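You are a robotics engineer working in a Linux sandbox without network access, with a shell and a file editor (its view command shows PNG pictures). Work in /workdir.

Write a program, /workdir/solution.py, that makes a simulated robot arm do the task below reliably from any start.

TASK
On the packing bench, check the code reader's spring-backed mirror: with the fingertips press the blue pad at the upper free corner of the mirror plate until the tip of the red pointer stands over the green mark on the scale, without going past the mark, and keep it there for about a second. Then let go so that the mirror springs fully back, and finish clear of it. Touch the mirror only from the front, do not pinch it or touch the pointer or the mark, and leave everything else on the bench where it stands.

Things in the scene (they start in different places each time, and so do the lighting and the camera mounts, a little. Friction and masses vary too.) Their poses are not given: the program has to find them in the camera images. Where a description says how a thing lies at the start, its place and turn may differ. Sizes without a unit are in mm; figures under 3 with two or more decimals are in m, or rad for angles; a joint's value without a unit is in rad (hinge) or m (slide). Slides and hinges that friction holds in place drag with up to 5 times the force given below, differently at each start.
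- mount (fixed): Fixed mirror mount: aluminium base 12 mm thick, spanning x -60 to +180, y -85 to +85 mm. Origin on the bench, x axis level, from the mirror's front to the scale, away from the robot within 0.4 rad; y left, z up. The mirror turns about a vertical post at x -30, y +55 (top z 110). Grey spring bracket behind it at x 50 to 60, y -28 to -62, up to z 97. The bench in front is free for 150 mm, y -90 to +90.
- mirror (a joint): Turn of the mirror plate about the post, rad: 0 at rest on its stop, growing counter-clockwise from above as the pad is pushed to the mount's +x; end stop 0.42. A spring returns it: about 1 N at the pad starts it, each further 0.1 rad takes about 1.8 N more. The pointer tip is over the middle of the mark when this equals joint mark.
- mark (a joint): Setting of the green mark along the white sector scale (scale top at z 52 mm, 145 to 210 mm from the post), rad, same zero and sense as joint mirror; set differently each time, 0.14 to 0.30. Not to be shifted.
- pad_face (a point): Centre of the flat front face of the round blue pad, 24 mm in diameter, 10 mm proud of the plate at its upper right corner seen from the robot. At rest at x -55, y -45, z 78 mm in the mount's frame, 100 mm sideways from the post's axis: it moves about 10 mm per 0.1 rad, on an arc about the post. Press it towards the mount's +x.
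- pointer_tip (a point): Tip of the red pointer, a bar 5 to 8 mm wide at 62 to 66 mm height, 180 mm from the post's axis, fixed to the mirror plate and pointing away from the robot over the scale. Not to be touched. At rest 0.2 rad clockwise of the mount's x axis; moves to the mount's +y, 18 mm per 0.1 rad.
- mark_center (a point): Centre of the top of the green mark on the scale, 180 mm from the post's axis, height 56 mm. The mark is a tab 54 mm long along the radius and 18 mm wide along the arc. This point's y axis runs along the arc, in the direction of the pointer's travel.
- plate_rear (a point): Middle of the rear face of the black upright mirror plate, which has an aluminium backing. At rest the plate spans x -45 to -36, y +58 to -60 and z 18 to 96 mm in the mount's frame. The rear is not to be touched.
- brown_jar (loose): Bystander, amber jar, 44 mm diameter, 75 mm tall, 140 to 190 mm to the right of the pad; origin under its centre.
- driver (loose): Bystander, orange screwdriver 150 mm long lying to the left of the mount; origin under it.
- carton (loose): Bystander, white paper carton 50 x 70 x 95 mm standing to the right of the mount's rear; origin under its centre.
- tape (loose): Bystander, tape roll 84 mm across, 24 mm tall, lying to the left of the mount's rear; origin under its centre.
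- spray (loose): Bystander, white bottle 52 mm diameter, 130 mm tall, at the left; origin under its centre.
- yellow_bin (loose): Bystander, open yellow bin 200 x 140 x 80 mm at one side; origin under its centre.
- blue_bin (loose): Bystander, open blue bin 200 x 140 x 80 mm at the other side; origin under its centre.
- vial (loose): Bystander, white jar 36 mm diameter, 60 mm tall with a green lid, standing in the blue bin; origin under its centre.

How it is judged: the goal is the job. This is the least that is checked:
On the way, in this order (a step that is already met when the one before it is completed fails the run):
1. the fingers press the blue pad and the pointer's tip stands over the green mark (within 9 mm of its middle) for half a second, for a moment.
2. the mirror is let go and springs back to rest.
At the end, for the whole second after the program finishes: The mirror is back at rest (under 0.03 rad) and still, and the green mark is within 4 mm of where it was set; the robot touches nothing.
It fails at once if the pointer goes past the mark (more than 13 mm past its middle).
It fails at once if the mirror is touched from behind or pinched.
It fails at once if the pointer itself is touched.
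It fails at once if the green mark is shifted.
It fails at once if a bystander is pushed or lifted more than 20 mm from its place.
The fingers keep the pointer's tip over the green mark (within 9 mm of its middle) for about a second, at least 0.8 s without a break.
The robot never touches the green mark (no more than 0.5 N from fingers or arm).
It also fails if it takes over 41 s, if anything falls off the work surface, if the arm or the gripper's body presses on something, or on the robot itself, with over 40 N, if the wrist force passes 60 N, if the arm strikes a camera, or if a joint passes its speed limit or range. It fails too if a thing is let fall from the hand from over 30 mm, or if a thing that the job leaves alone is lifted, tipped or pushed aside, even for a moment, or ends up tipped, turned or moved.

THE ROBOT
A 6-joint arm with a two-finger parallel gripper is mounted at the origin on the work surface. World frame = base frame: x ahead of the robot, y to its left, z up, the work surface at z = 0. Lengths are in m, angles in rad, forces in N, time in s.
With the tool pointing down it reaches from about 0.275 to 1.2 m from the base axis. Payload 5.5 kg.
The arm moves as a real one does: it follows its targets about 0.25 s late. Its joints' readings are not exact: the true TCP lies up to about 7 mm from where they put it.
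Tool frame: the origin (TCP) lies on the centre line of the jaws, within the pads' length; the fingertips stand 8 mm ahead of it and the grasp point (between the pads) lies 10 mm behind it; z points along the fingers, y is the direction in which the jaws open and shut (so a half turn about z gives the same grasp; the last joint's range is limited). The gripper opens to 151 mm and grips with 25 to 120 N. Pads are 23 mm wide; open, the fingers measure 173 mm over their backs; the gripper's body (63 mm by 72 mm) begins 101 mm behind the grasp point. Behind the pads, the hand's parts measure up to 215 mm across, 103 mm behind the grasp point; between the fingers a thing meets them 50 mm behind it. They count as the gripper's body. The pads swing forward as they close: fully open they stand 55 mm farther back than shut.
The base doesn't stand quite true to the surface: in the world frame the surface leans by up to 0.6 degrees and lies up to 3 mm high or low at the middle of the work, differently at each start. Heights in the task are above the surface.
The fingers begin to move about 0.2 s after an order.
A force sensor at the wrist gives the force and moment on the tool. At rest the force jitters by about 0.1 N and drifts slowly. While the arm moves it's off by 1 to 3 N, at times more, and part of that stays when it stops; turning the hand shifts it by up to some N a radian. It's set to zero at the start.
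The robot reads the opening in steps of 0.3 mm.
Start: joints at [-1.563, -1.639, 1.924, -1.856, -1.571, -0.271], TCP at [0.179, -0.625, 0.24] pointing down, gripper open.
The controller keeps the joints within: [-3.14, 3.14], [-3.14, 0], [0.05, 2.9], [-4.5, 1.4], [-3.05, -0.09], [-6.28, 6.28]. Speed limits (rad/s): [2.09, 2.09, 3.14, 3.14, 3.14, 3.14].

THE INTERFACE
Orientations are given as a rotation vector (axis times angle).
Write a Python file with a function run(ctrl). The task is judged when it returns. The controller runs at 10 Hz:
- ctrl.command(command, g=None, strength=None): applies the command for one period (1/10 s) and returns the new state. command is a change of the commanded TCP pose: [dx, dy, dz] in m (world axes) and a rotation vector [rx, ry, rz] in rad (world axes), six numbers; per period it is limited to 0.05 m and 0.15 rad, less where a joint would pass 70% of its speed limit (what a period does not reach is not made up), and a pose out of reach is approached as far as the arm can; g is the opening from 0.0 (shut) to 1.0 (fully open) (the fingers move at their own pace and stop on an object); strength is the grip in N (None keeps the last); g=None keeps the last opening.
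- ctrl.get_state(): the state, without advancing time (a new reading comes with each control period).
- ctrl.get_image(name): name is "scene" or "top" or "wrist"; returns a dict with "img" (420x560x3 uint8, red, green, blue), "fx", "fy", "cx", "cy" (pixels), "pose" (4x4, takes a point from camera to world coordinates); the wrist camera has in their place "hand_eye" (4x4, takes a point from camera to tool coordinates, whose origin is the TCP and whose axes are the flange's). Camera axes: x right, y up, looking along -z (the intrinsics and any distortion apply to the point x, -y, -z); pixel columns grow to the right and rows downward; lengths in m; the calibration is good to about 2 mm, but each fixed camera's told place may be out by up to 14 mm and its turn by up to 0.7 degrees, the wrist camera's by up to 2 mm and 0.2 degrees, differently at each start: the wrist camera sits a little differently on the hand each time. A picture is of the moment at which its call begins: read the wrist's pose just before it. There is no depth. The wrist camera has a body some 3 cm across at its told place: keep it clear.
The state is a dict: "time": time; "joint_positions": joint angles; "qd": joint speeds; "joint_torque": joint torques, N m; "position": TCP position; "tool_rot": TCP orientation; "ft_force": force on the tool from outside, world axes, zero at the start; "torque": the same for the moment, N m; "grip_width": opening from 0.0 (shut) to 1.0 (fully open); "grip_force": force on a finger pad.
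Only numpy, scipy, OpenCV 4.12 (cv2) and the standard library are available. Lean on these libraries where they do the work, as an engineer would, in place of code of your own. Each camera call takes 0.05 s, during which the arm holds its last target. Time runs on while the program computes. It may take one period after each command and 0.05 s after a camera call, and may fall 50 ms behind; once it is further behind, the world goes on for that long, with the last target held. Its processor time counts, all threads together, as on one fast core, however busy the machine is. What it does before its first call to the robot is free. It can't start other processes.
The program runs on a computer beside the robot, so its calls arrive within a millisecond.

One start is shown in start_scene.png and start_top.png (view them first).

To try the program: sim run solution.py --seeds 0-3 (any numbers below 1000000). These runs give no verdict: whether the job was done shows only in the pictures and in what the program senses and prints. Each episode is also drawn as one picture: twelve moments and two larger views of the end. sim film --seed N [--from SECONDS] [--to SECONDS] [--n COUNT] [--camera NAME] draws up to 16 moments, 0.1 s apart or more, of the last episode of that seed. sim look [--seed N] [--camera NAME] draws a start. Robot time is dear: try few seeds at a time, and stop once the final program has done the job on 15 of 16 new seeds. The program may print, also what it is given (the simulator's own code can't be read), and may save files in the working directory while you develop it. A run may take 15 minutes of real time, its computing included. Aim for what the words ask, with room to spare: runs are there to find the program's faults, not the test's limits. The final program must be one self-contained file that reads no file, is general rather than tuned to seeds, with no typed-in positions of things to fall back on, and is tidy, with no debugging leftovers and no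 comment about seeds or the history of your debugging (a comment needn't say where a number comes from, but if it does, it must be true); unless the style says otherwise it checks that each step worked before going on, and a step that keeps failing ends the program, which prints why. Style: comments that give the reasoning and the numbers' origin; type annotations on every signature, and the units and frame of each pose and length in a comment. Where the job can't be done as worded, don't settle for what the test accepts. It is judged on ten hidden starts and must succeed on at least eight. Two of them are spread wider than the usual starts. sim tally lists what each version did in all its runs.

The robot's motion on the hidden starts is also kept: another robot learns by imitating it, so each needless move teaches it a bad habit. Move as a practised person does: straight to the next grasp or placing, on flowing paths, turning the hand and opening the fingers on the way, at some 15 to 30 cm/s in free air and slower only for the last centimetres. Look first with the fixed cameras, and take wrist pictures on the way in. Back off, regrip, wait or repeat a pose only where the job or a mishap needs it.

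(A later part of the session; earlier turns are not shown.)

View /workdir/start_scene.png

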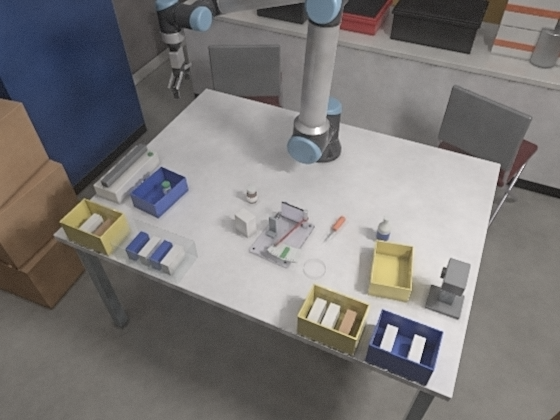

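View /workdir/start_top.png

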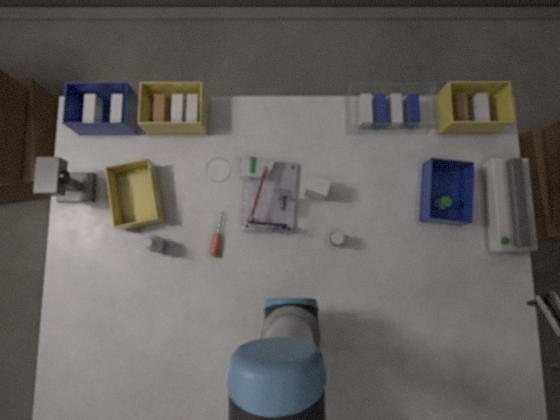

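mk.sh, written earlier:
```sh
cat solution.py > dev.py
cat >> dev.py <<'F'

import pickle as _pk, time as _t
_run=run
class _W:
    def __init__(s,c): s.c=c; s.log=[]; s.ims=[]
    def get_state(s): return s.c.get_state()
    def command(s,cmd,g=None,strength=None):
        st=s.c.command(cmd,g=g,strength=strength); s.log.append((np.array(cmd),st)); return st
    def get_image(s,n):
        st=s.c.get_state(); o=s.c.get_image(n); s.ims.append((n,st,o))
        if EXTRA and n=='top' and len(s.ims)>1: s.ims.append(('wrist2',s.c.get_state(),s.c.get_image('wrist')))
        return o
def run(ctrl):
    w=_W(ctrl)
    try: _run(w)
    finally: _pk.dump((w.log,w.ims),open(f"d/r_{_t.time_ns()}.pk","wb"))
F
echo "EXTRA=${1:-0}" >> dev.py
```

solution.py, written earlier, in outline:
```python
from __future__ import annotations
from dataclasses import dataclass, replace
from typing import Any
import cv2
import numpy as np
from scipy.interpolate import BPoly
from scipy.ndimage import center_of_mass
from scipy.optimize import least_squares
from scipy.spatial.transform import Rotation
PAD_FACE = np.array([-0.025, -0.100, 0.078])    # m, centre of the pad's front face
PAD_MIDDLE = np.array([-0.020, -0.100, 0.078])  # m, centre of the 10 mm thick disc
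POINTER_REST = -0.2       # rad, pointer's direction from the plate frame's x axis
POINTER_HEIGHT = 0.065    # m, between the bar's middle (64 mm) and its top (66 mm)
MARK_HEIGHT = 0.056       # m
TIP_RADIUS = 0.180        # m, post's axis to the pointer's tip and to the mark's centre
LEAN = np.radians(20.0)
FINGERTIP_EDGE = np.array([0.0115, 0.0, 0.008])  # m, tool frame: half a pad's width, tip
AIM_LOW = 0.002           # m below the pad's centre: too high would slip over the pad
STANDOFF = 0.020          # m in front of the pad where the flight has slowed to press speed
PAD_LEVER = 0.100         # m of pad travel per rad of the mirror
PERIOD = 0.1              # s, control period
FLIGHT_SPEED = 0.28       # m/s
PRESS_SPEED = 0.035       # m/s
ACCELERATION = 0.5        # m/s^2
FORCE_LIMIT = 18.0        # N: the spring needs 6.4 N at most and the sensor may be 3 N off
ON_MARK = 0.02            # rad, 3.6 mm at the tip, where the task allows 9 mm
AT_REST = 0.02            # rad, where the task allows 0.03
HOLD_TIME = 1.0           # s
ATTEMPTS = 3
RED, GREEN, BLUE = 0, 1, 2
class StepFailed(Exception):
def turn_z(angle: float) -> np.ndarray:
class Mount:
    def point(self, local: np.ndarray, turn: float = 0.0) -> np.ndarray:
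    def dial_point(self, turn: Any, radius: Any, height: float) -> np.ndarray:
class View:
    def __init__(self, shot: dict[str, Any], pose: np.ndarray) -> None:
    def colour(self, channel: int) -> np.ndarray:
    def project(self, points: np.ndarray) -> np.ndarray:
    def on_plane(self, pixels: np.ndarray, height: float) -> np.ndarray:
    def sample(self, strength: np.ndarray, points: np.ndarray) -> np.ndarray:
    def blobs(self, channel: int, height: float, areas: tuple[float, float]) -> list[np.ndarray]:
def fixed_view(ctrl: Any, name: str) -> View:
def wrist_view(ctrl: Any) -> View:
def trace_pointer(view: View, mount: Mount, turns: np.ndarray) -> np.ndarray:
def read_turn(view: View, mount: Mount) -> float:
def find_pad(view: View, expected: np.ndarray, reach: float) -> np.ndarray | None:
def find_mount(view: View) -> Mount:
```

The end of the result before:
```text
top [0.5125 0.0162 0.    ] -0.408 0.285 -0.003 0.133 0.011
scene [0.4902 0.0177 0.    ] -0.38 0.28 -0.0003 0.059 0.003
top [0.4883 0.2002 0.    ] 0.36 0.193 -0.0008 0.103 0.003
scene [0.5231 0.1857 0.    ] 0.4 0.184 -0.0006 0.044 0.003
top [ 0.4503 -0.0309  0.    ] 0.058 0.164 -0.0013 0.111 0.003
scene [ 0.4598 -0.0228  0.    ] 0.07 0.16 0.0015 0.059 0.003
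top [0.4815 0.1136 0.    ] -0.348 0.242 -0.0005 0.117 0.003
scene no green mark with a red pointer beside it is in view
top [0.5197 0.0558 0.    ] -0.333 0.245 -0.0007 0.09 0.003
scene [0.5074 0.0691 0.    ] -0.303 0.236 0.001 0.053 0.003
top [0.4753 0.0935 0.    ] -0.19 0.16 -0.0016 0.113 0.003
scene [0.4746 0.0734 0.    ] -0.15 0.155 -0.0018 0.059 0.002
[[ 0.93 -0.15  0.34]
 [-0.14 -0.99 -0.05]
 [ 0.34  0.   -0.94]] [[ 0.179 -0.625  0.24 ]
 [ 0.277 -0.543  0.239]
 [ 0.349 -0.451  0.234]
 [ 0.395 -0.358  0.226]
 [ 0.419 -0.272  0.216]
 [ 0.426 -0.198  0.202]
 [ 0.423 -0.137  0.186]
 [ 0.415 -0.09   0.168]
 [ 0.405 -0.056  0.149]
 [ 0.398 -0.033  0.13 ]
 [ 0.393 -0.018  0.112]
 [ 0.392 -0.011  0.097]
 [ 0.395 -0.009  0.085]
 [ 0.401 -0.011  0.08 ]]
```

```bash
cd /workdir; sh mk.sh 1; sim run dev.py --seeds 0 --film; ls pics d
```

```text
seed 0: ran (9.95 s)
  peaks (forces smoothed over 0.04 s; joint_speed as a share of its limit): {'wrist_N': 6.42, 'joint_speed': 0.28}
  printed:
    Mount(post=array([0.51265744, 0.01621174, 0.        ]), yaw=np.float64(-0.40784957449718096), mark=np.float64(0.2852188111022451))
    Mount(post=array([0.50570469, 0.01706343, 0.0086624 ]), yaw=np.float64(-0.40784957449718096), mark=np.float64(0.2852188111022451))
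    3.60 cmd -0.200 lag 0.059 turn -0.003 err 0.288 F [-1.3  0.4 -1.7]
    3.85 cmd -0.150 lag 0.069 turn -0.003 err 0.289 F [-0.5 -0.1 -0.3]
    4.05 cmd -0.100 lag 0.073 turn -0.002 err 0.288 F [-0.9  0.4 -0.2]
    4.25 cmd -0.050 lag 0.073 turn -0.003 err 0.288 F [-0.4 -0.2  0.1]
    4.45 cmd 0.000 lag 0.073 turn -0.004 err 0.289 F [-0.5  0.4 -1. ]
    4.65 cmd 0.050 lag 0.074 turn -0.002 err 0.287 F [-0.6  0.3 -0.5]
    4.85 cmd 0.100 lag 0.075 turn 0.010 err 0.276 F [-2.   0.3  0.4]
    5.05 cmd 0.150 lag 0.076 turn 0.063 err 0.222 F [-3.1  0.6  1.2]
    5.25 cmd 0.200 lag 0.076 turn 0.116 err 0.169 F [-4.2 -0.4  2. ]
    5.45 cmd 0.250 lag 0.077 turn 0.170 err 0.115 F [-5.4  0.4  2.3]
    5.65 cmd 0.281 lag 0.058 turn 0.221 err 0.065 F [-6.4  0.6  2.5]
    5.85 cmd 0.286 lag 0.025 turn 0.259 err 0.027 F [-6.   0.6  2.1]
    6.05 cmd 0.287 lag 0.010 turn 0.278 err 0.007 F [-6.4  0.8  2.4]
    6.25 cmd 0.287 lag 0.004 turn 0.283 err 0.002 F [-6.5  0.8  2.2]
    6.45 cmd 0.287 lag 0.003 turn 0.283 err 0.002 F [-6.3  0.9  2.1]
    6.65 cmd 0.287 lag 0.002 turn 0.284 err 0.001 F [-6.3  0.8  2.1]
    6.85 cmd 0.287 lag 0.003 turn 0.285 err 0.000 F [-6.2  0.8  2.2]
    7.05 cmd 0.287 lag 0.002 turn 0.284 err 0.001 F [-6.3  0.8  2.2]
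    -0.002539965225312784
seed 0 drawn, picture: /workdir/pics/film_7_0.png
1 run
d:
p0_1799216303006850970.pk
p0_1799216394625252859.pk
p0_1799216396171827147.pk
p0_1799216396339955547.pk
p0_1799216396678544327.pk
p0_1799216401834557630.pk
r_1799216635740395528.pk

pics:
film_7_0.png
look_1.png
look_2.png
look_3.png
```

```bash
cd /workdir; cat > w.py <<'E'
from solution import *
import pickle,glob,sys
f=sorted(glob.glob('d/r_*'))[int(sys.argv[1])]
log,ims=pickle.load(open(f,'rb'))
w=[(s,o) for n,s,o in ims if n=='wrist'];w2=[(s,o) for n,s,o in ims if n=='wrist2']; tp=[(s,o) for n,s,o in ims if n=='top']
t=[o['img'] for s,o in w[::2][:3]+w[-1:]+w2[:1]+w2[-3:-2]]
while len(t)<6:t.append(t[-1]*0)
z=[cv2.resize(o['img'][140:280,200:387],(560,420),interpolation=cv2.INTER_CUBIC) for s,o in (tp[0],tp[-3],tp[-1])]
cv2.imwrite('v.png',np.vstack([np.hstack(t[:3]),np.hstack(t[3:6]),np.hstack(z)])[...,::-1])
for s,o in w+w2[:3]:
    T=np.eye(4);T[:3,:3]=Rotation.from_rotvec(s['tool_rot']).as_matrix();T[:3,3]=s['position']
    v=View(o,T@o['hand_eye'])
    print(round(s['time'],2),s['position'].round(3),round(s['grip_width'],2),[(p.round(1),v.on_plane(p,.078).round(4)[:2]) for p in v.blobs(BLUE,.078,(1e-4,9e-4))],[v.on_plane(p,.056).round(4)[:2] for p in v.blobs(GREEN,.056,(4e-4,20e-4))])
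E
python w.py -1
```

View /workdir/v.png

View /workdir/pics/film_7_0.png

```text
1.85 [ 0.405 -0.338  0.222] 0.0 [(array([ 75.9, 319.7]), array([ 0.4467, -0.0604]))] [array([ 0.4295, -0.6948])]
2.1 [ 0.42  -0.278  0.213] 0.0 [(array([107.8, 296.1]), array([ 0.4466, -0.0611])), (array([214.1, 349.5]), array([ 0.3254, -0.1348]))] []
2.35 [ 0.424 -0.219  0.202] 0.0 [(array([142.5, 270.3]), array([ 0.447 , -0.0623]))] [array([ 0.682 , -0.0369])]
2.6 [ 0.424 -0.164  0.187] -0.0 [(array([178.7, 245.3]), array([ 0.4476, -0.0636]))] [array([ 0.6821, -0.0376])]
2.85 [ 0.419 -0.115  0.168] 0.0 [(array([214.3, 219.7]), array([ 0.4483, -0.065 ]))] [array([ 0.6825, -0.0382])]
3.1 [ 0.411 -0.076  0.145] 0.0 [(array([243.7, 195.1]), array([ 0.4491, -0.0662]))] []
3.35 [ 0.407 -0.053  0.12 ] 0.0 [(array([263.9, 175.7]), array([ 0.45  , -0.0672]))] []
3.6 [ 0.408 -0.045  0.099] -0.0 [(array([272.9, 168.6]), array([ 0.4505, -0.0676]))] []
3.7 [ 0.41  -0.045  0.093] 0.0 [(array([273.5, 170.6]), array([ 0.4503, -0.0674]))] []
3.9 [ 0.413 -0.047  0.089] 0.0 [(array([273.3, 174.6]), array([ 0.4503, -0.0676]))] []
4.1 [ 0.418 -0.049  0.088] -0.0 [(array([271.9, 181.2]), array([ 0.4501, -0.0674]))] []
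```

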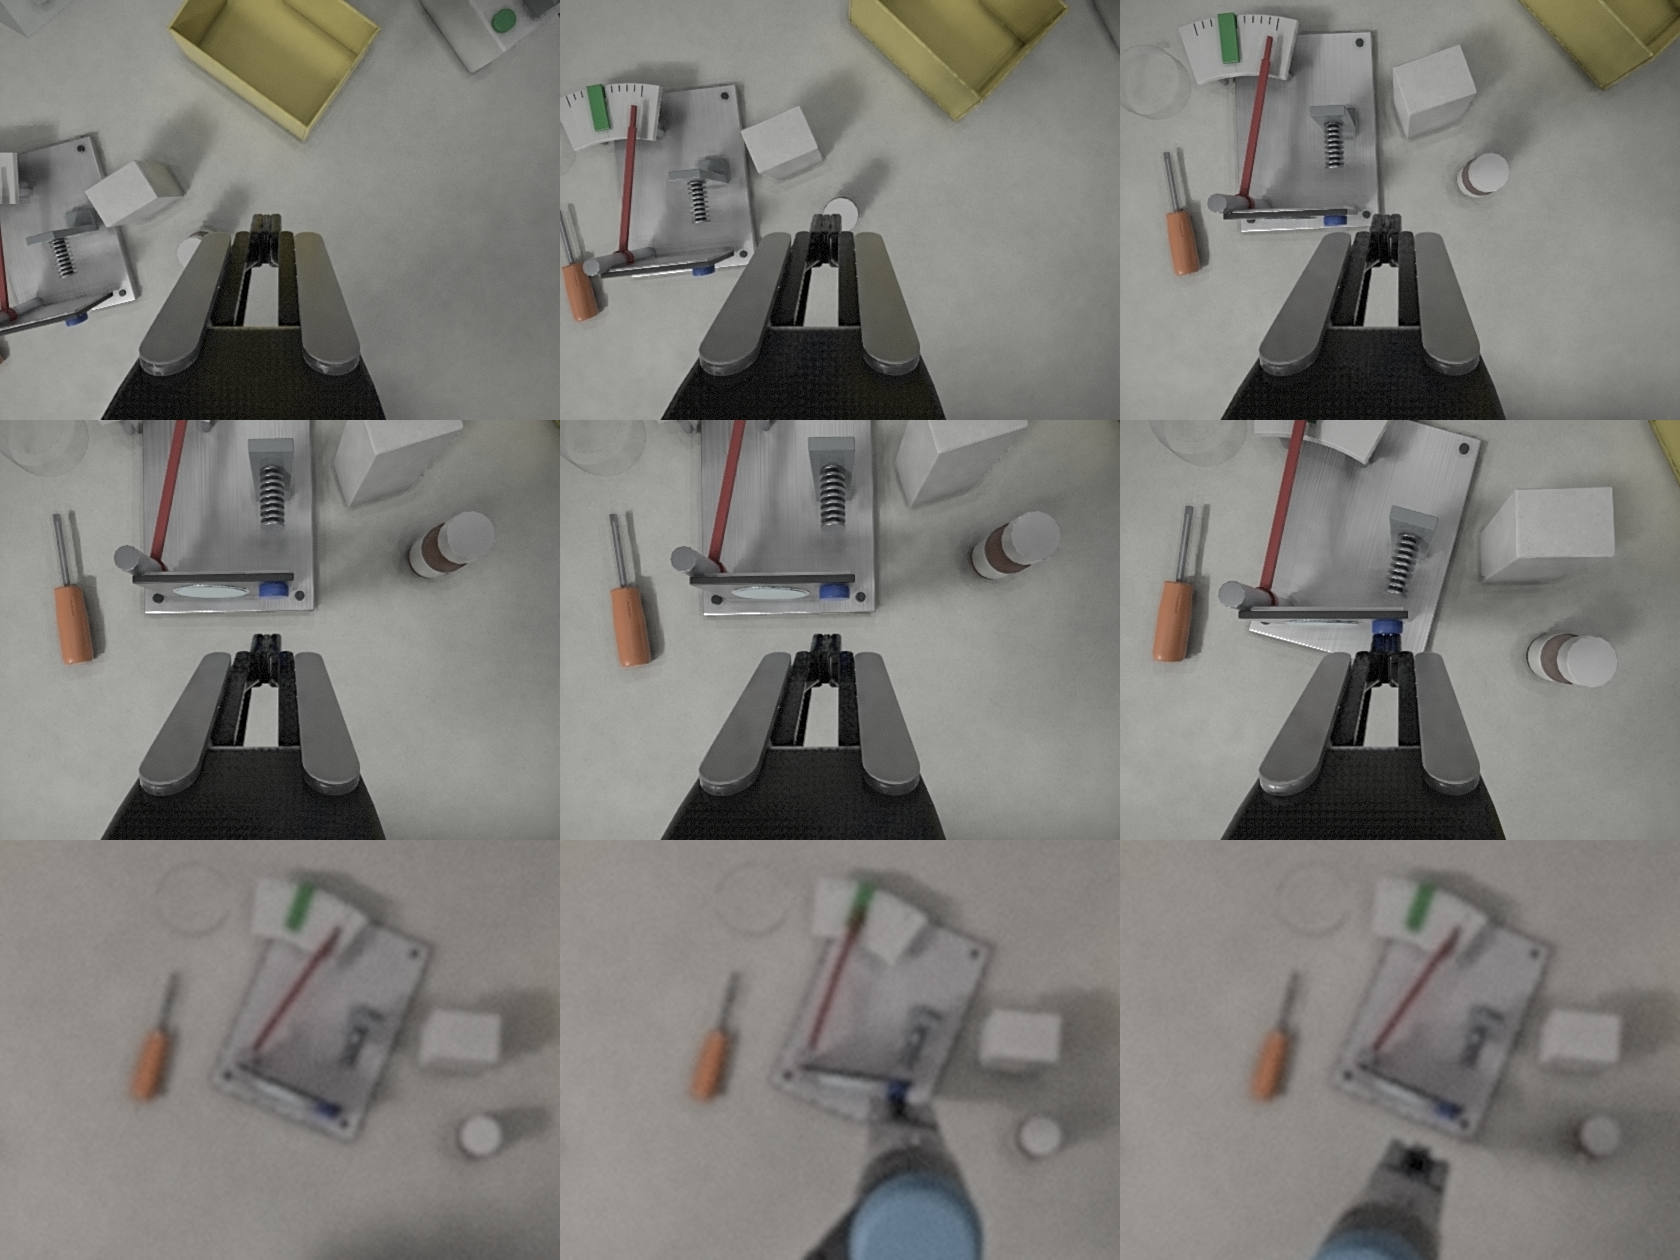

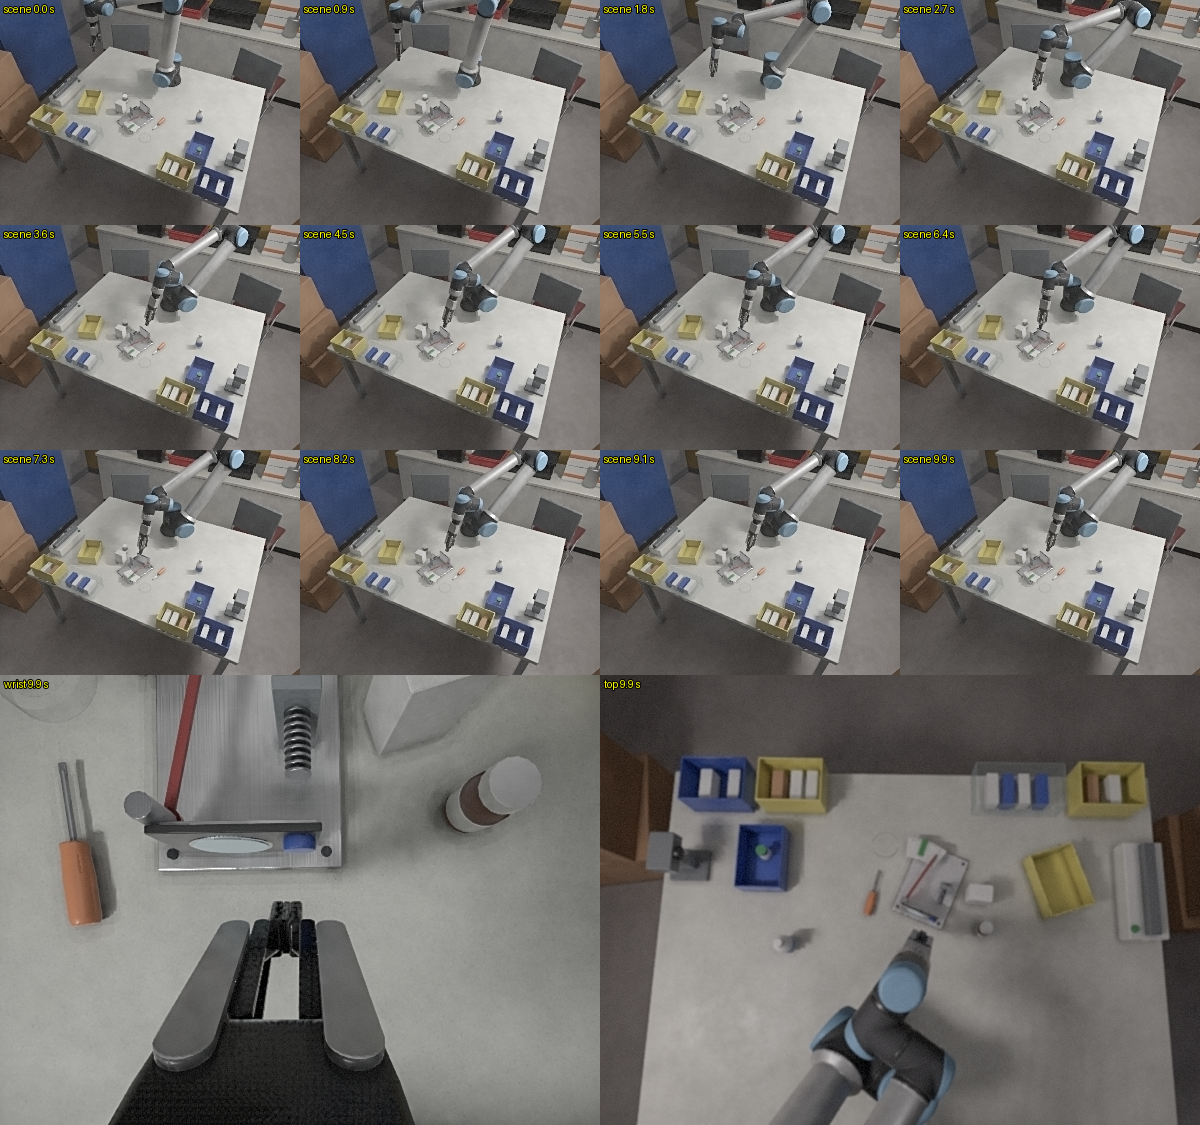

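```bash
cd /workdir; cat > z.py <<'E'
from solution import *
import pickle,glob,sys
for k in sys.argv[1:]:
  f=sorted(glob.glob('d/r_*'))[int(k)]
  log,ims=pickle.load(open(f,'rb'))
  o=ims[0][2]; dial=find_mount(View(o,o['pose'])); print(dial)
  for n,s,o in ims:
    if n=='top' or s['time']>4.6: continue
    T=np.eye(4);T[:3,:3]=Rotation.from_rotvec(s['tool_rot']).as_matrix();T[:3,3]=s['position']
    v=View(o,T@o['hand_eye'])
    pp=find_pad(v,dial.point(PAD_MIDDLE),.05)
    if pp is None: continue
    m=replace(dial,post=dial.post+v.on_plane(pp,.078)-dial.point(PAD_MIDDLE))
    try: bar=v.project(trace_pointer(v,m,np.arange(-.05,.05,.01)))
    except StepFailed: continue
    g=[p for p in v.blobs(GREEN,.056,(4e-4,20e-4)) if np.linalg.norm(v.on_plane(p,.056)-m.dial_point(m.mark,.18,.056))<.03]
    def mis(x):
        M=Mount(x[:3],x[3],x[4])
        r=[(v.on_plane(bar,.065+x[2])-M.post)@turn_z(M.yaw-.2)[:,1]*.5, v.on_plane(pp,.078+x[2])-M.point(PAD_MIDDLE)]
        r.append(v.on_plane(g[0],.055+x[2])-M.dial_point(M.mark,.18,.055) if g else [x[4]-dial.mark])
        return np.concatenate(r)*1000
    r=least_squares(mis,[*m.post,m.yaw,m.mark],loss='soft_l1',f_scale=.5)
    print(round(s['time'],2),len(g),Mount(r.x[:3],r.x[3],0).point(PAD_MIDDLE).round(4),r.x[2:].round(4),round(r.cost,2))
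E
python z.py -1; python - <<'E'
import pickle,glob,cv2,numpy as np
log,ims=pickle.load(open(sorted(glob.glob('/workdir/d/r_*'))[-1],'rb'))
w=[o['img'] for n,s,o in ims if n=='wrist2']; w0=[o['img'] for n,s,o in ims if n=='wrist']
g=lambda i:cv2.resize((255*(i/255.)**.6).astype(np.uint8)[...,::-1],None,fx=5,fy=5,interpolation=cv2.INTER_CUBIC)
cv2.imwrite('/workdir/v.png',np.hstack([g(w0[1][230:350,60:160]),g(w[3][160:280,215:315]),g(w[-3][160:280,215:315])]))
E
```

View /workdir/v.png

```text
Mount(post=array([0.51265744, 0.01621174, 0.        ]), yaw=np.float64(-0.40784957449718096), mark=np.float64(0.2852188111022451))
1.85 0 [ 0.446  -0.0675  0.0866] [ 0.0086 -0.4462  0.2852] 0.01
2.1 0 [ 0.4466 -0.0617  0.079 ] [ 0.001  -0.3857  0.2852] 0.01
2.35 1 [ 0.4464 -0.0697  0.0899] [ 0.0119 -0.4005  0.2767] 1.17
2.6 1 [ 0.447  -0.0683  0.0888] [ 0.0108 -0.4007  0.2767] 0.91
2.85 1 [ 0.4475 -0.0675  0.0879] [ 0.0099 -0.4002  0.2769] 0.57
3.1 0 [ 0.4486 -0.0665  0.0831] [ 0.0051 -0.3898  0.2852] 0.03
3.35 0 [ 0.4492 -0.0671  0.0835] [ 0.0055 -0.3901  0.2852] 0.02
3.6 0 [ 0.4497 -0.0673  0.0832] [ 0.0052 -0.3878  0.2852] 0.0
3.7 0 [ 0.4495 -0.0672  0.0831] [ 0.0051 -0.3876  0.2852] 0.0
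3.9 0 [ 0.4496 -0.0674  0.0832] [ 0.0052 -0.387   0.2852] 0.0
4.1 0 [ 0.4494 -0.0673  0.0834] [ 0.0054 -0.3875  0.2852] 0.0
4.3 0 [ 0.4492 -0.0672  0.0835] [ 0.0055 -0.3888  0.2852] 0.02
4.5 0 [ 0.4491 -0.0671  0.0836] [ 0.0056 -0.3885  0.2852] 0.02
```

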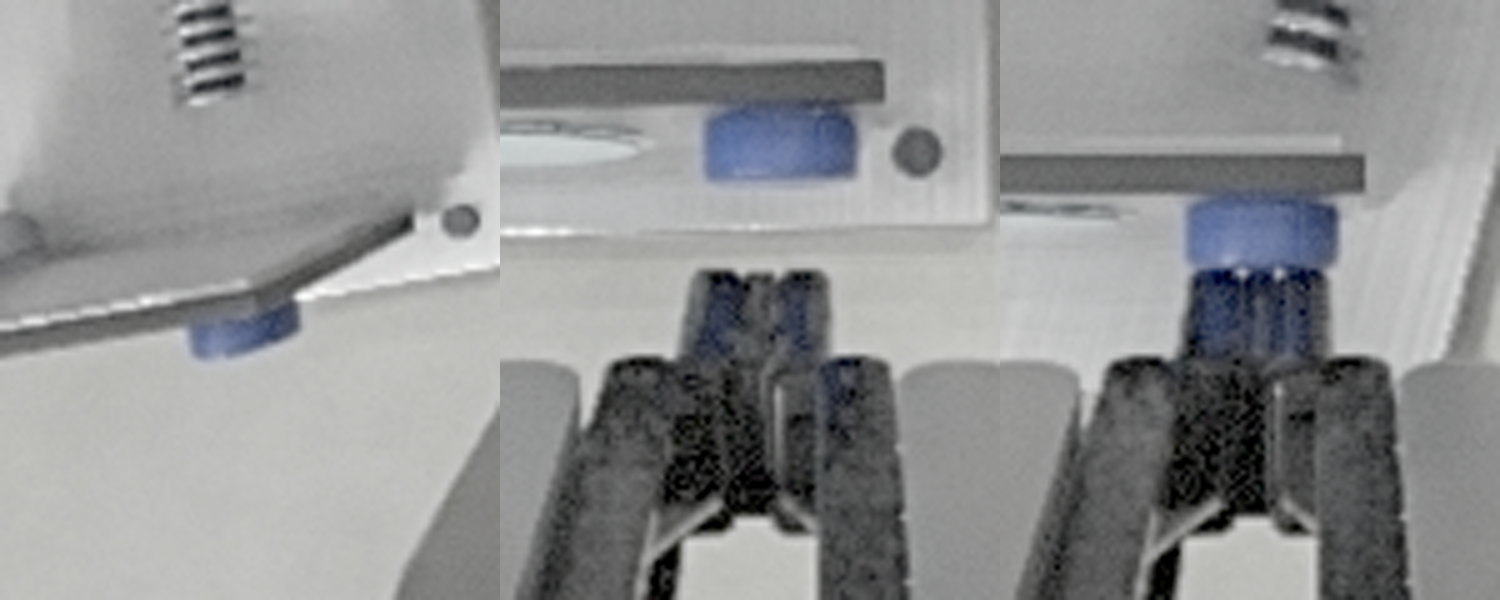

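```bash
cd /workdir; cat > f.py <<'E'
import pickle,glob,sys,numpy as np
np.set_printoptions(suppress=True,linewidth=200)
log,ims=pickle.load(open(sorted(glob.glob('d/r_*'))[int(sys.argv[1])],'rb'))
for c,s in log: print(round(s['time'],2),(c[:3]*1000).round(1),s['position'].round(4),s['ft_force'].round(1),s['torque'].round(2),s['joint_positions'].round(2))
E
python f.py -1; sim film --seed 0 --from 6.5 --to 6.6 --n 1 --camera scene
```

```text
0.15 [ 4.2  2.8 -0. ] [ 0.1791 -0.6248  0.24  ] [-0.2 -0.1  0.1] [-0.04  0.05 -0.  ] [-1.56 -1.64  1.92 -1.86 -1.57 -0.27]
0.25 [ 8.3  5.6 -0. ] [ 0.1805 -0.6239  0.24  ] [-0.5 -0.4 -0.3] [-0.07  0.09  0.01] [-1.56 -1.64  1.93 -1.86 -1.57 -0.27]
0.35 [12.2  8.7 -0.1] [ 0.1845 -0.6212  0.24  ] [-0.9  0.6  0.7] [-0.09  0.12  0.  ] [-1.56 -1.65  1.93 -1.86 -1.57 -0.28]
0.45 [15.9 12.1 -0.1] [ 0.1919 -0.6161  0.2399] [-0.5 -0.6  0.6] [-0.08  0.15  0.  ] [-1.55 -1.65  1.94 -1.87 -1.56 -0.29]
0.55 [19.4 15.8 -0.3] [ 0.2029 -0.6082  0.2399] [-1.  -0.2 -1.5] [-0.07  0.16 -0.01] [-1.53 -1.67  1.95 -1.88 -1.56 -0.3 ]
0.65 [20.9 18.7 -0.5] [ 0.2174 -0.5973  0.2398] [-1.1  0.9  0.1] [-0.03  0.17 -0.01] [-1.52 -1.69  1.97 -1.89 -1.55 -0.32]
0.75 [20.  19.6 -0.7] [ 0.2348 -0.5832  0.2396] [-2.7 -1.8  0.6] [0.03 0.17 0.  ] [-1.49 -1.71  2.   -1.9  -1.53 -0.34]
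0.85 [19.  20.5 -0.9] [ 0.2537 -0.5665  0.2393] [ 0.1 -2.   0.1] [ 0.1   0.18 -0.01] [-1.47 -1.73  2.02 -1.92 -1.52 -0.36]
0.95 [18.  21.4 -1.1] [ 0.2729 -0.5482  0.2387] [-1.  -1.4 -1.3] [ 0.16  0.23 -0.  ] [-1.44 -1.76  2.05 -1.93 -1.51 -0.38]
1.05 [16.9 22.3 -1.3] [ 0.2918 -0.5284  0.238 ] [-0.2  0.2  0.3] [0.21 0.26 0.  ] [-1.41 -1.79  2.08 -1.95 -1.49 -0.4 ]
1.15 [15.7 23.1 -1.6] [ 0.3099 -0.5075  0.2369] [ 0.7 -0.1 -0.2] [ 0.25  0.32 -0.  ] [-1.38 -1.82  2.11 -1.97 -1.48 -0.42]
1.25 [14.5 23.9 -1.9] [ 0.3271 -0.4856  0.2357] [-0.7 -0.1  0.2] [0.27 0.37 0.  ] [-1.35 -1.85  2.14 -1.98 -1.47 -0.44]
1.35 [13.3 24.6 -2.2] [ 0.3432 -0.4628  0.2342] [-1.   1.2 -2.3] [0.31 0.44 0.  ] [-1.32 -1.88  2.17 -2.   -1.46 -0.46]
1.45 [11.9 25.2 -2.6] [ 0.3582 -0.4392  0.2325] [-0.3 -1.8 -0.3] [ 0.33  0.49 -0.  ] [-1.29 -1.91  2.2  -2.01 -1.45 -0.47]
1.55 [10.6 25.8 -2.9] [ 0.3719 -0.4149  0.2304] [-0.5  1.   0.2] [0.37 0.54 0.  ] [-1.26 -1.94  2.23 -2.02 -1.44 -0.48]
1.65 [ 9.1 26.3 -3.4] [ 0.3843 -0.39    0.228 ] [0.4 1.  1.2] [0.39 0.58 0.01] [-1.22 -1.97  2.25 -2.03 -1.43 -0.49]
1.75 [ 7.6 26.7 -3.9] [ 0.3954 -0.3644  0.2252] [-0.4  1.1 -0.7] [0.39 0.65 0.02] [-1.19 -2.01  2.28 -2.05 -1.42 -0.5 ]
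1.85 [ 6.1 27.  -4.5] [ 0.405  -0.3383  0.2219] [ 0.7 -0.6 -0.8] [0.4  0.68 0.01] [-1.16 -2.04  2.31 -2.06 -1.42 -0.5 ]
2.0 [ 0.5 30.8 -5.2] [ 0.4158 -0.3014  0.2165] [-0.  -0.4 -0.1] [0.4  0.73 0.01] [-1.1  -2.08  2.35 -2.07 -1.41 -0.5 ]
2.1 [ 0.9 29.  -6. ] [ 0.4198 -0.2778  0.2129] [-0.7 -0.4  1. ] [ 0.35  0.79 -0.01] [-1.07 -2.12  2.37 -2.08 -1.41 -0.49]
2.25 [ 0.3 27.5 -6.6] [ 0.4229 -0.2417  0.2064] [ 0.1 -0.2  1. ] [ 0.43  0.87 -0.  ] [-1.03 -2.17  2.41 -2.08 -1.41 -0.48]
2.35 [-0.8 27.  -7.9] [ 0.424  -0.2191  0.2018] [-0.1 -0.4 -0.8] [ 0.36  0.87 -0.01] [-0.99 -2.2   2.44 -2.08 -1.41 -0.47]
2.5 [-2.1 25.4 -8.4] [ 0.4242 -0.1852  0.1933] [-1.  -0.3 -0.9] [0.44 0.91 0.01] [-0.94 -2.24  2.47 -2.09 -1.42 -0.44]
2.6 [ -3.3  24.8 -10.7] [ 0.4235 -0.1643  0.1872] [-0.9 -1.5 -0.2] [ 0.37  0.91 -0.01] [-0.9  -2.27  2.49 -2.09 -1.42 -0.42]
2.75 [ -3.9  20.7 -10.8] [ 0.421  -0.133   0.1761] [ 0.3  1.3 -1.4] [0.46 0.96 0.01] [-0.85 -2.3   2.53 -2.1  -1.44 -0.38]
2.85 [ -3.9  17.5 -12.3] [ 0.4186 -0.1147  0.1682] [ 0.1 -1.3  0.9] [0.42 0.95 0.01] [-0.81 -2.33  2.55 -2.11 -1.44 -0.36]
3.0 [ -3.2  13.5 -12.4] [ 0.4142 -0.0898  0.1546] [-1.4 -1.4  0.3] [0.5  0.99 0.03] [-0.75 -2.35  2.58 -2.13 -1.46 -0.32]
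3.1 [ -2.1   9.9 -13.1] [ 0.4114 -0.0765  0.1454] [0.3 1.3 0.6] [0.47 0.99 0.02] [-0.72 -2.36  2.6  -2.15 -1.47 -0.29]
3.25 [ -0.3   5.7 -12.4] [ 0.4078 -0.0602  0.1301] [-0.5  0.   0.3] [0.52 1.04 0.02] [-0.68 -2.37  2.63 -2.18 -1.48 -0.25]
3.35 [  1.8   1.7 -11. ] [ 0.4065 -0.0528  0.1204] [-1.2 -0.9  0.1] [0.5  1.04 0.02] [-0.66 -2.36  2.65 -2.2  -1.49 -0.24]
3.5 [ 4.2 -2.4 -6.8] [ 0.4064 -0.046   0.1061] [-0.5  1.  -1. ] [0.54 1.07 0.04] [-0.64 -2.35  2.68 -2.24 -1.49 -0.21]
3.6 [ 3.4 -2.7 -1.1] [ 0.4078 -0.0445  0.0986] [-1.3  0.4 -1.7] [0.5  1.08 0.01] [-0.63 -2.33  2.69 -2.27 -1.5  -0.21]
3.85 [ 4.5 -3.5  0.8] [ 0.4126 -0.046   0.0895] [-0.5 -0.1 -0.3] [0.47 1.06 0.01] [-0.62 -2.3   2.7  -2.31 -1.5  -0.2 ]
4.05 [ 4.1 -3.1  0. ] [ 0.4165 -0.0487  0.0884] [-0.9  0.4 -0.2] [0.48 1.04 0.01] [-0.62 -2.28  2.69 -2.33 -1.5  -0.2 ]
4.25 [ 4.1 -3.1  0. ] [ 0.4206 -0.0518  0.0883] [-0.4 -0.2  0.1] [0.46 1.02 0.01] [-0.62 -2.26  2.69 -2.34 -1.5  -0.2 ]
4.45 [ 4.1 -3.1  0. ] [ 0.4247 -0.0549  0.0883] [-0.5  0.4 -1. ] [0.45 1.04 0.01] [-0.62 -2.25  2.69 -2.35 -1.5  -0.2 ]
4.65 [ 3.9 -3.7  0. ] [ 0.4288 -0.058   0.0883] [-0.6  0.3 -0.5] [0.48 1.03 0.02] [-0.62 -2.23  2.68 -2.36 -1.5  -0.2 ]
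4.85 [ 4.1 -3.5  0. ] [ 0.4327 -0.0614  0.0882] [-2.   0.3  0.4] [0.6  1.39 0.03] [-0.64 -2.22  2.68 -2.37 -1.48 -0.25]
5.05 [ 4.3 -3.2 -0. ] [ 0.4367 -0.0649  0.0881] [-3.1  0.6  1.2] [ 0.55  1.71 -0.01] [-0.66 -2.21  2.67 -2.36 -1.46 -0.32]
5.25 [ 4.4 -3.   0. ] [ 0.4409 -0.0682  0.0881] [-4.2 -0.4  2. ] [ 0.48  2.05 -0.03] [-0.69 -2.2   2.67 -2.36 -1.44 -0.38]
5.45 [ 4.6 -2.8 -0. ] [ 0.4452 -0.0713  0.0881] [-5.4  0.4  2.3] [ 0.39  2.36 -0.05] [-0.71 -2.19  2.66 -2.36 -1.41 -0.45]
5.65 [ 2.9 -1.6  0. ] [ 0.4496 -0.0743  0.088 ] [-6.4  0.6  2.5] [ 0.33  2.64 -0.05] [-0.73 -2.18  2.66 -2.35 -1.39 -0.52]
5.85 [ 0.5 -0.3  0. ] [ 0.453  -0.0763  0.0881] [-6.   0.6  2.1] [ 0.35  2.76 -0.  ] [-0.74 -2.17  2.65 -2.35 -1.38 -0.57]
6.05 [ 0.1 -0.1  0. ] [ 0.4545 -0.0772  0.0881] [-6.4  0.8  2.4] [0.38 2.82 0.02] [-0.74 -2.16  2.65 -2.35 -1.37 -0.59]
6.25 [0. 0. 0.] [ 0.455  -0.0775  0.088 ] [-6.5  0.8  2.2] [0.37 2.84 0.02] [-0.75 -2.16  2.65 -2.35 -1.37 -0.59]
6.45 [0. 0. 0.] [ 0.4551 -0.0776  0.0881] [-6.3  0.9  2.1] [0.36 2.85 0.02] [-0.75 -2.16  2.65 -2.35 -1.37 -0.6 ]
6.65 [0. 0. 0.] [ 0.4552 -0.0776  0.088 ] [-6.3  0.8  2.1] [0.35 2.86 0.02] [-0.75 -2.16  2.65 -2.35 -1.37 -0.6 ]
6.85 [0. 0. 0.] [ 0.4551 -0.0776  0.088 ] [-6.2  0.8  2.2] [0.36 2.85 0.01] [-0.75 -2.16  2.65 -2.35 -1.37 -0.6 ]
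7.05 [0. 0. 0.] [ 0.4551 -0.0776  0.088 ] [-6.3  0.8  2.2] [0.35 2.86 0.01] [-0.75 -2.16  2.65 -2.35 -1.37 -0.6 ]
7.25 [-6.5  3.7  0. ] [ 0.4549 -0.0774  0.0881] [-5.8  0.6  1.2] [0.34 2.77 0.02] [-0.75 -2.16  2.65 -2.35 -1.37 -0.59]
7.35 [-6.2  4.2  0. ] [ 0.4529 -0.0763  0.0881] [-4.6 -0.2  2.9] [ 0.28  2.49 -0.01] [-0.74 -2.17  2.65 -2.35 -1.38 -0.56]
7.45 [-5.9  4.6  0. ] [ 0.449  -0.0738  0.0881] [-5.3 -0.2  2.3] [-0.15  2.36 -0.21] [-0.72 -2.18  2.66 -2.35 -1.4  -0.51]
7.55 [-5.6  5.   0. ] [ 0.444  -0.0703  0.0881] [-3.8 -1.5  2.1] [-0.48  2.22 -0.38] [-0.7  -2.19  2.67 -2.36 -1.42 -0.43]
7.65 [-5.7  4.5 -0. ] [ 0.4387 -0.066   0.088 ] [-3.9 -1.6  0.7] [-0.17  1.87 -0.29] [-0.67 -2.21  2.67 -2.36 -1.45 -0.34]
7.75 [-5.7  4.4  0. ] [ 0.4331 -0.0614  0.088 ] [-2.   0.  -0.1] [ 0.26  1.38 -0.1 ] [-0.65 -2.22  2.68 -2.36 -1.47 -0.28]
7.85 [-5.7  4.4  0. ] [ 0.4276 -0.0569  0.0882] [0.3 0.3 0.2] [0.44 1.   0.01] [-0.63 -2.24  2.68 -2.35 -1.49 -0.24]
7.95 [-5.7  4.4  0. ] [ 0.422  -0.0526  0.0883] [-0.9  0.2  0. ] [0.43 1.02 0.01] [-0.63 -2.26  2.69 -2.34 -1.49 -0.22]
8.05 [-5.7  4.4  0. ] [ 0.4163 -0.0483  0.0884] [-0.4  0.6 -0.9] [0.44 1.   0.02] [-0.62 -2.28  2.69 -2.32 -1.5  -0.21]
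8.15 [0. 0. 0.] [ 0.4107 -0.0441  0.0884] [-1.6 -0.3 -0.4] [0.49 1.07 0.02] [-0.62 -2.31  2.7  -2.31 -1.5  -0.2 ]
8.25 [0. 0. 0.] [ 0.4068 -0.0412  0.0883] [-0.9 -0.5 -0.1] [0.47 1.07 0.01] [-0.62 -2.32  2.7  -2.29 -1.5  -0.2 ]
8.35 [0. 0. 0.] [ 0.4047 -0.0396  0.0884] [-1.2 -0.7  0.4] [0.46 1.04 0.01] [-0.62 -2.33  2.71 -2.29 -1.5  -0.2 ]
8.45 [0. 0. 0.] [ 0.4036 -0.0387  0.0883] [-1.  -0.1  0.2] [0.45 1.03 0.01] [-0.62 -2.34  2.71 -2.28 -1.5  -0.2 ]
8.55 [0. 0. 0.] [ 0.4031 -0.0384  0.0883] [-0.5 -0.1 -0.2] [0.45 1.01 0.01] [-0.62 -2.34  2.71 -2.28 -1.5  -0.2 ]
picture: /workdir/pics/part_0_0.png
```

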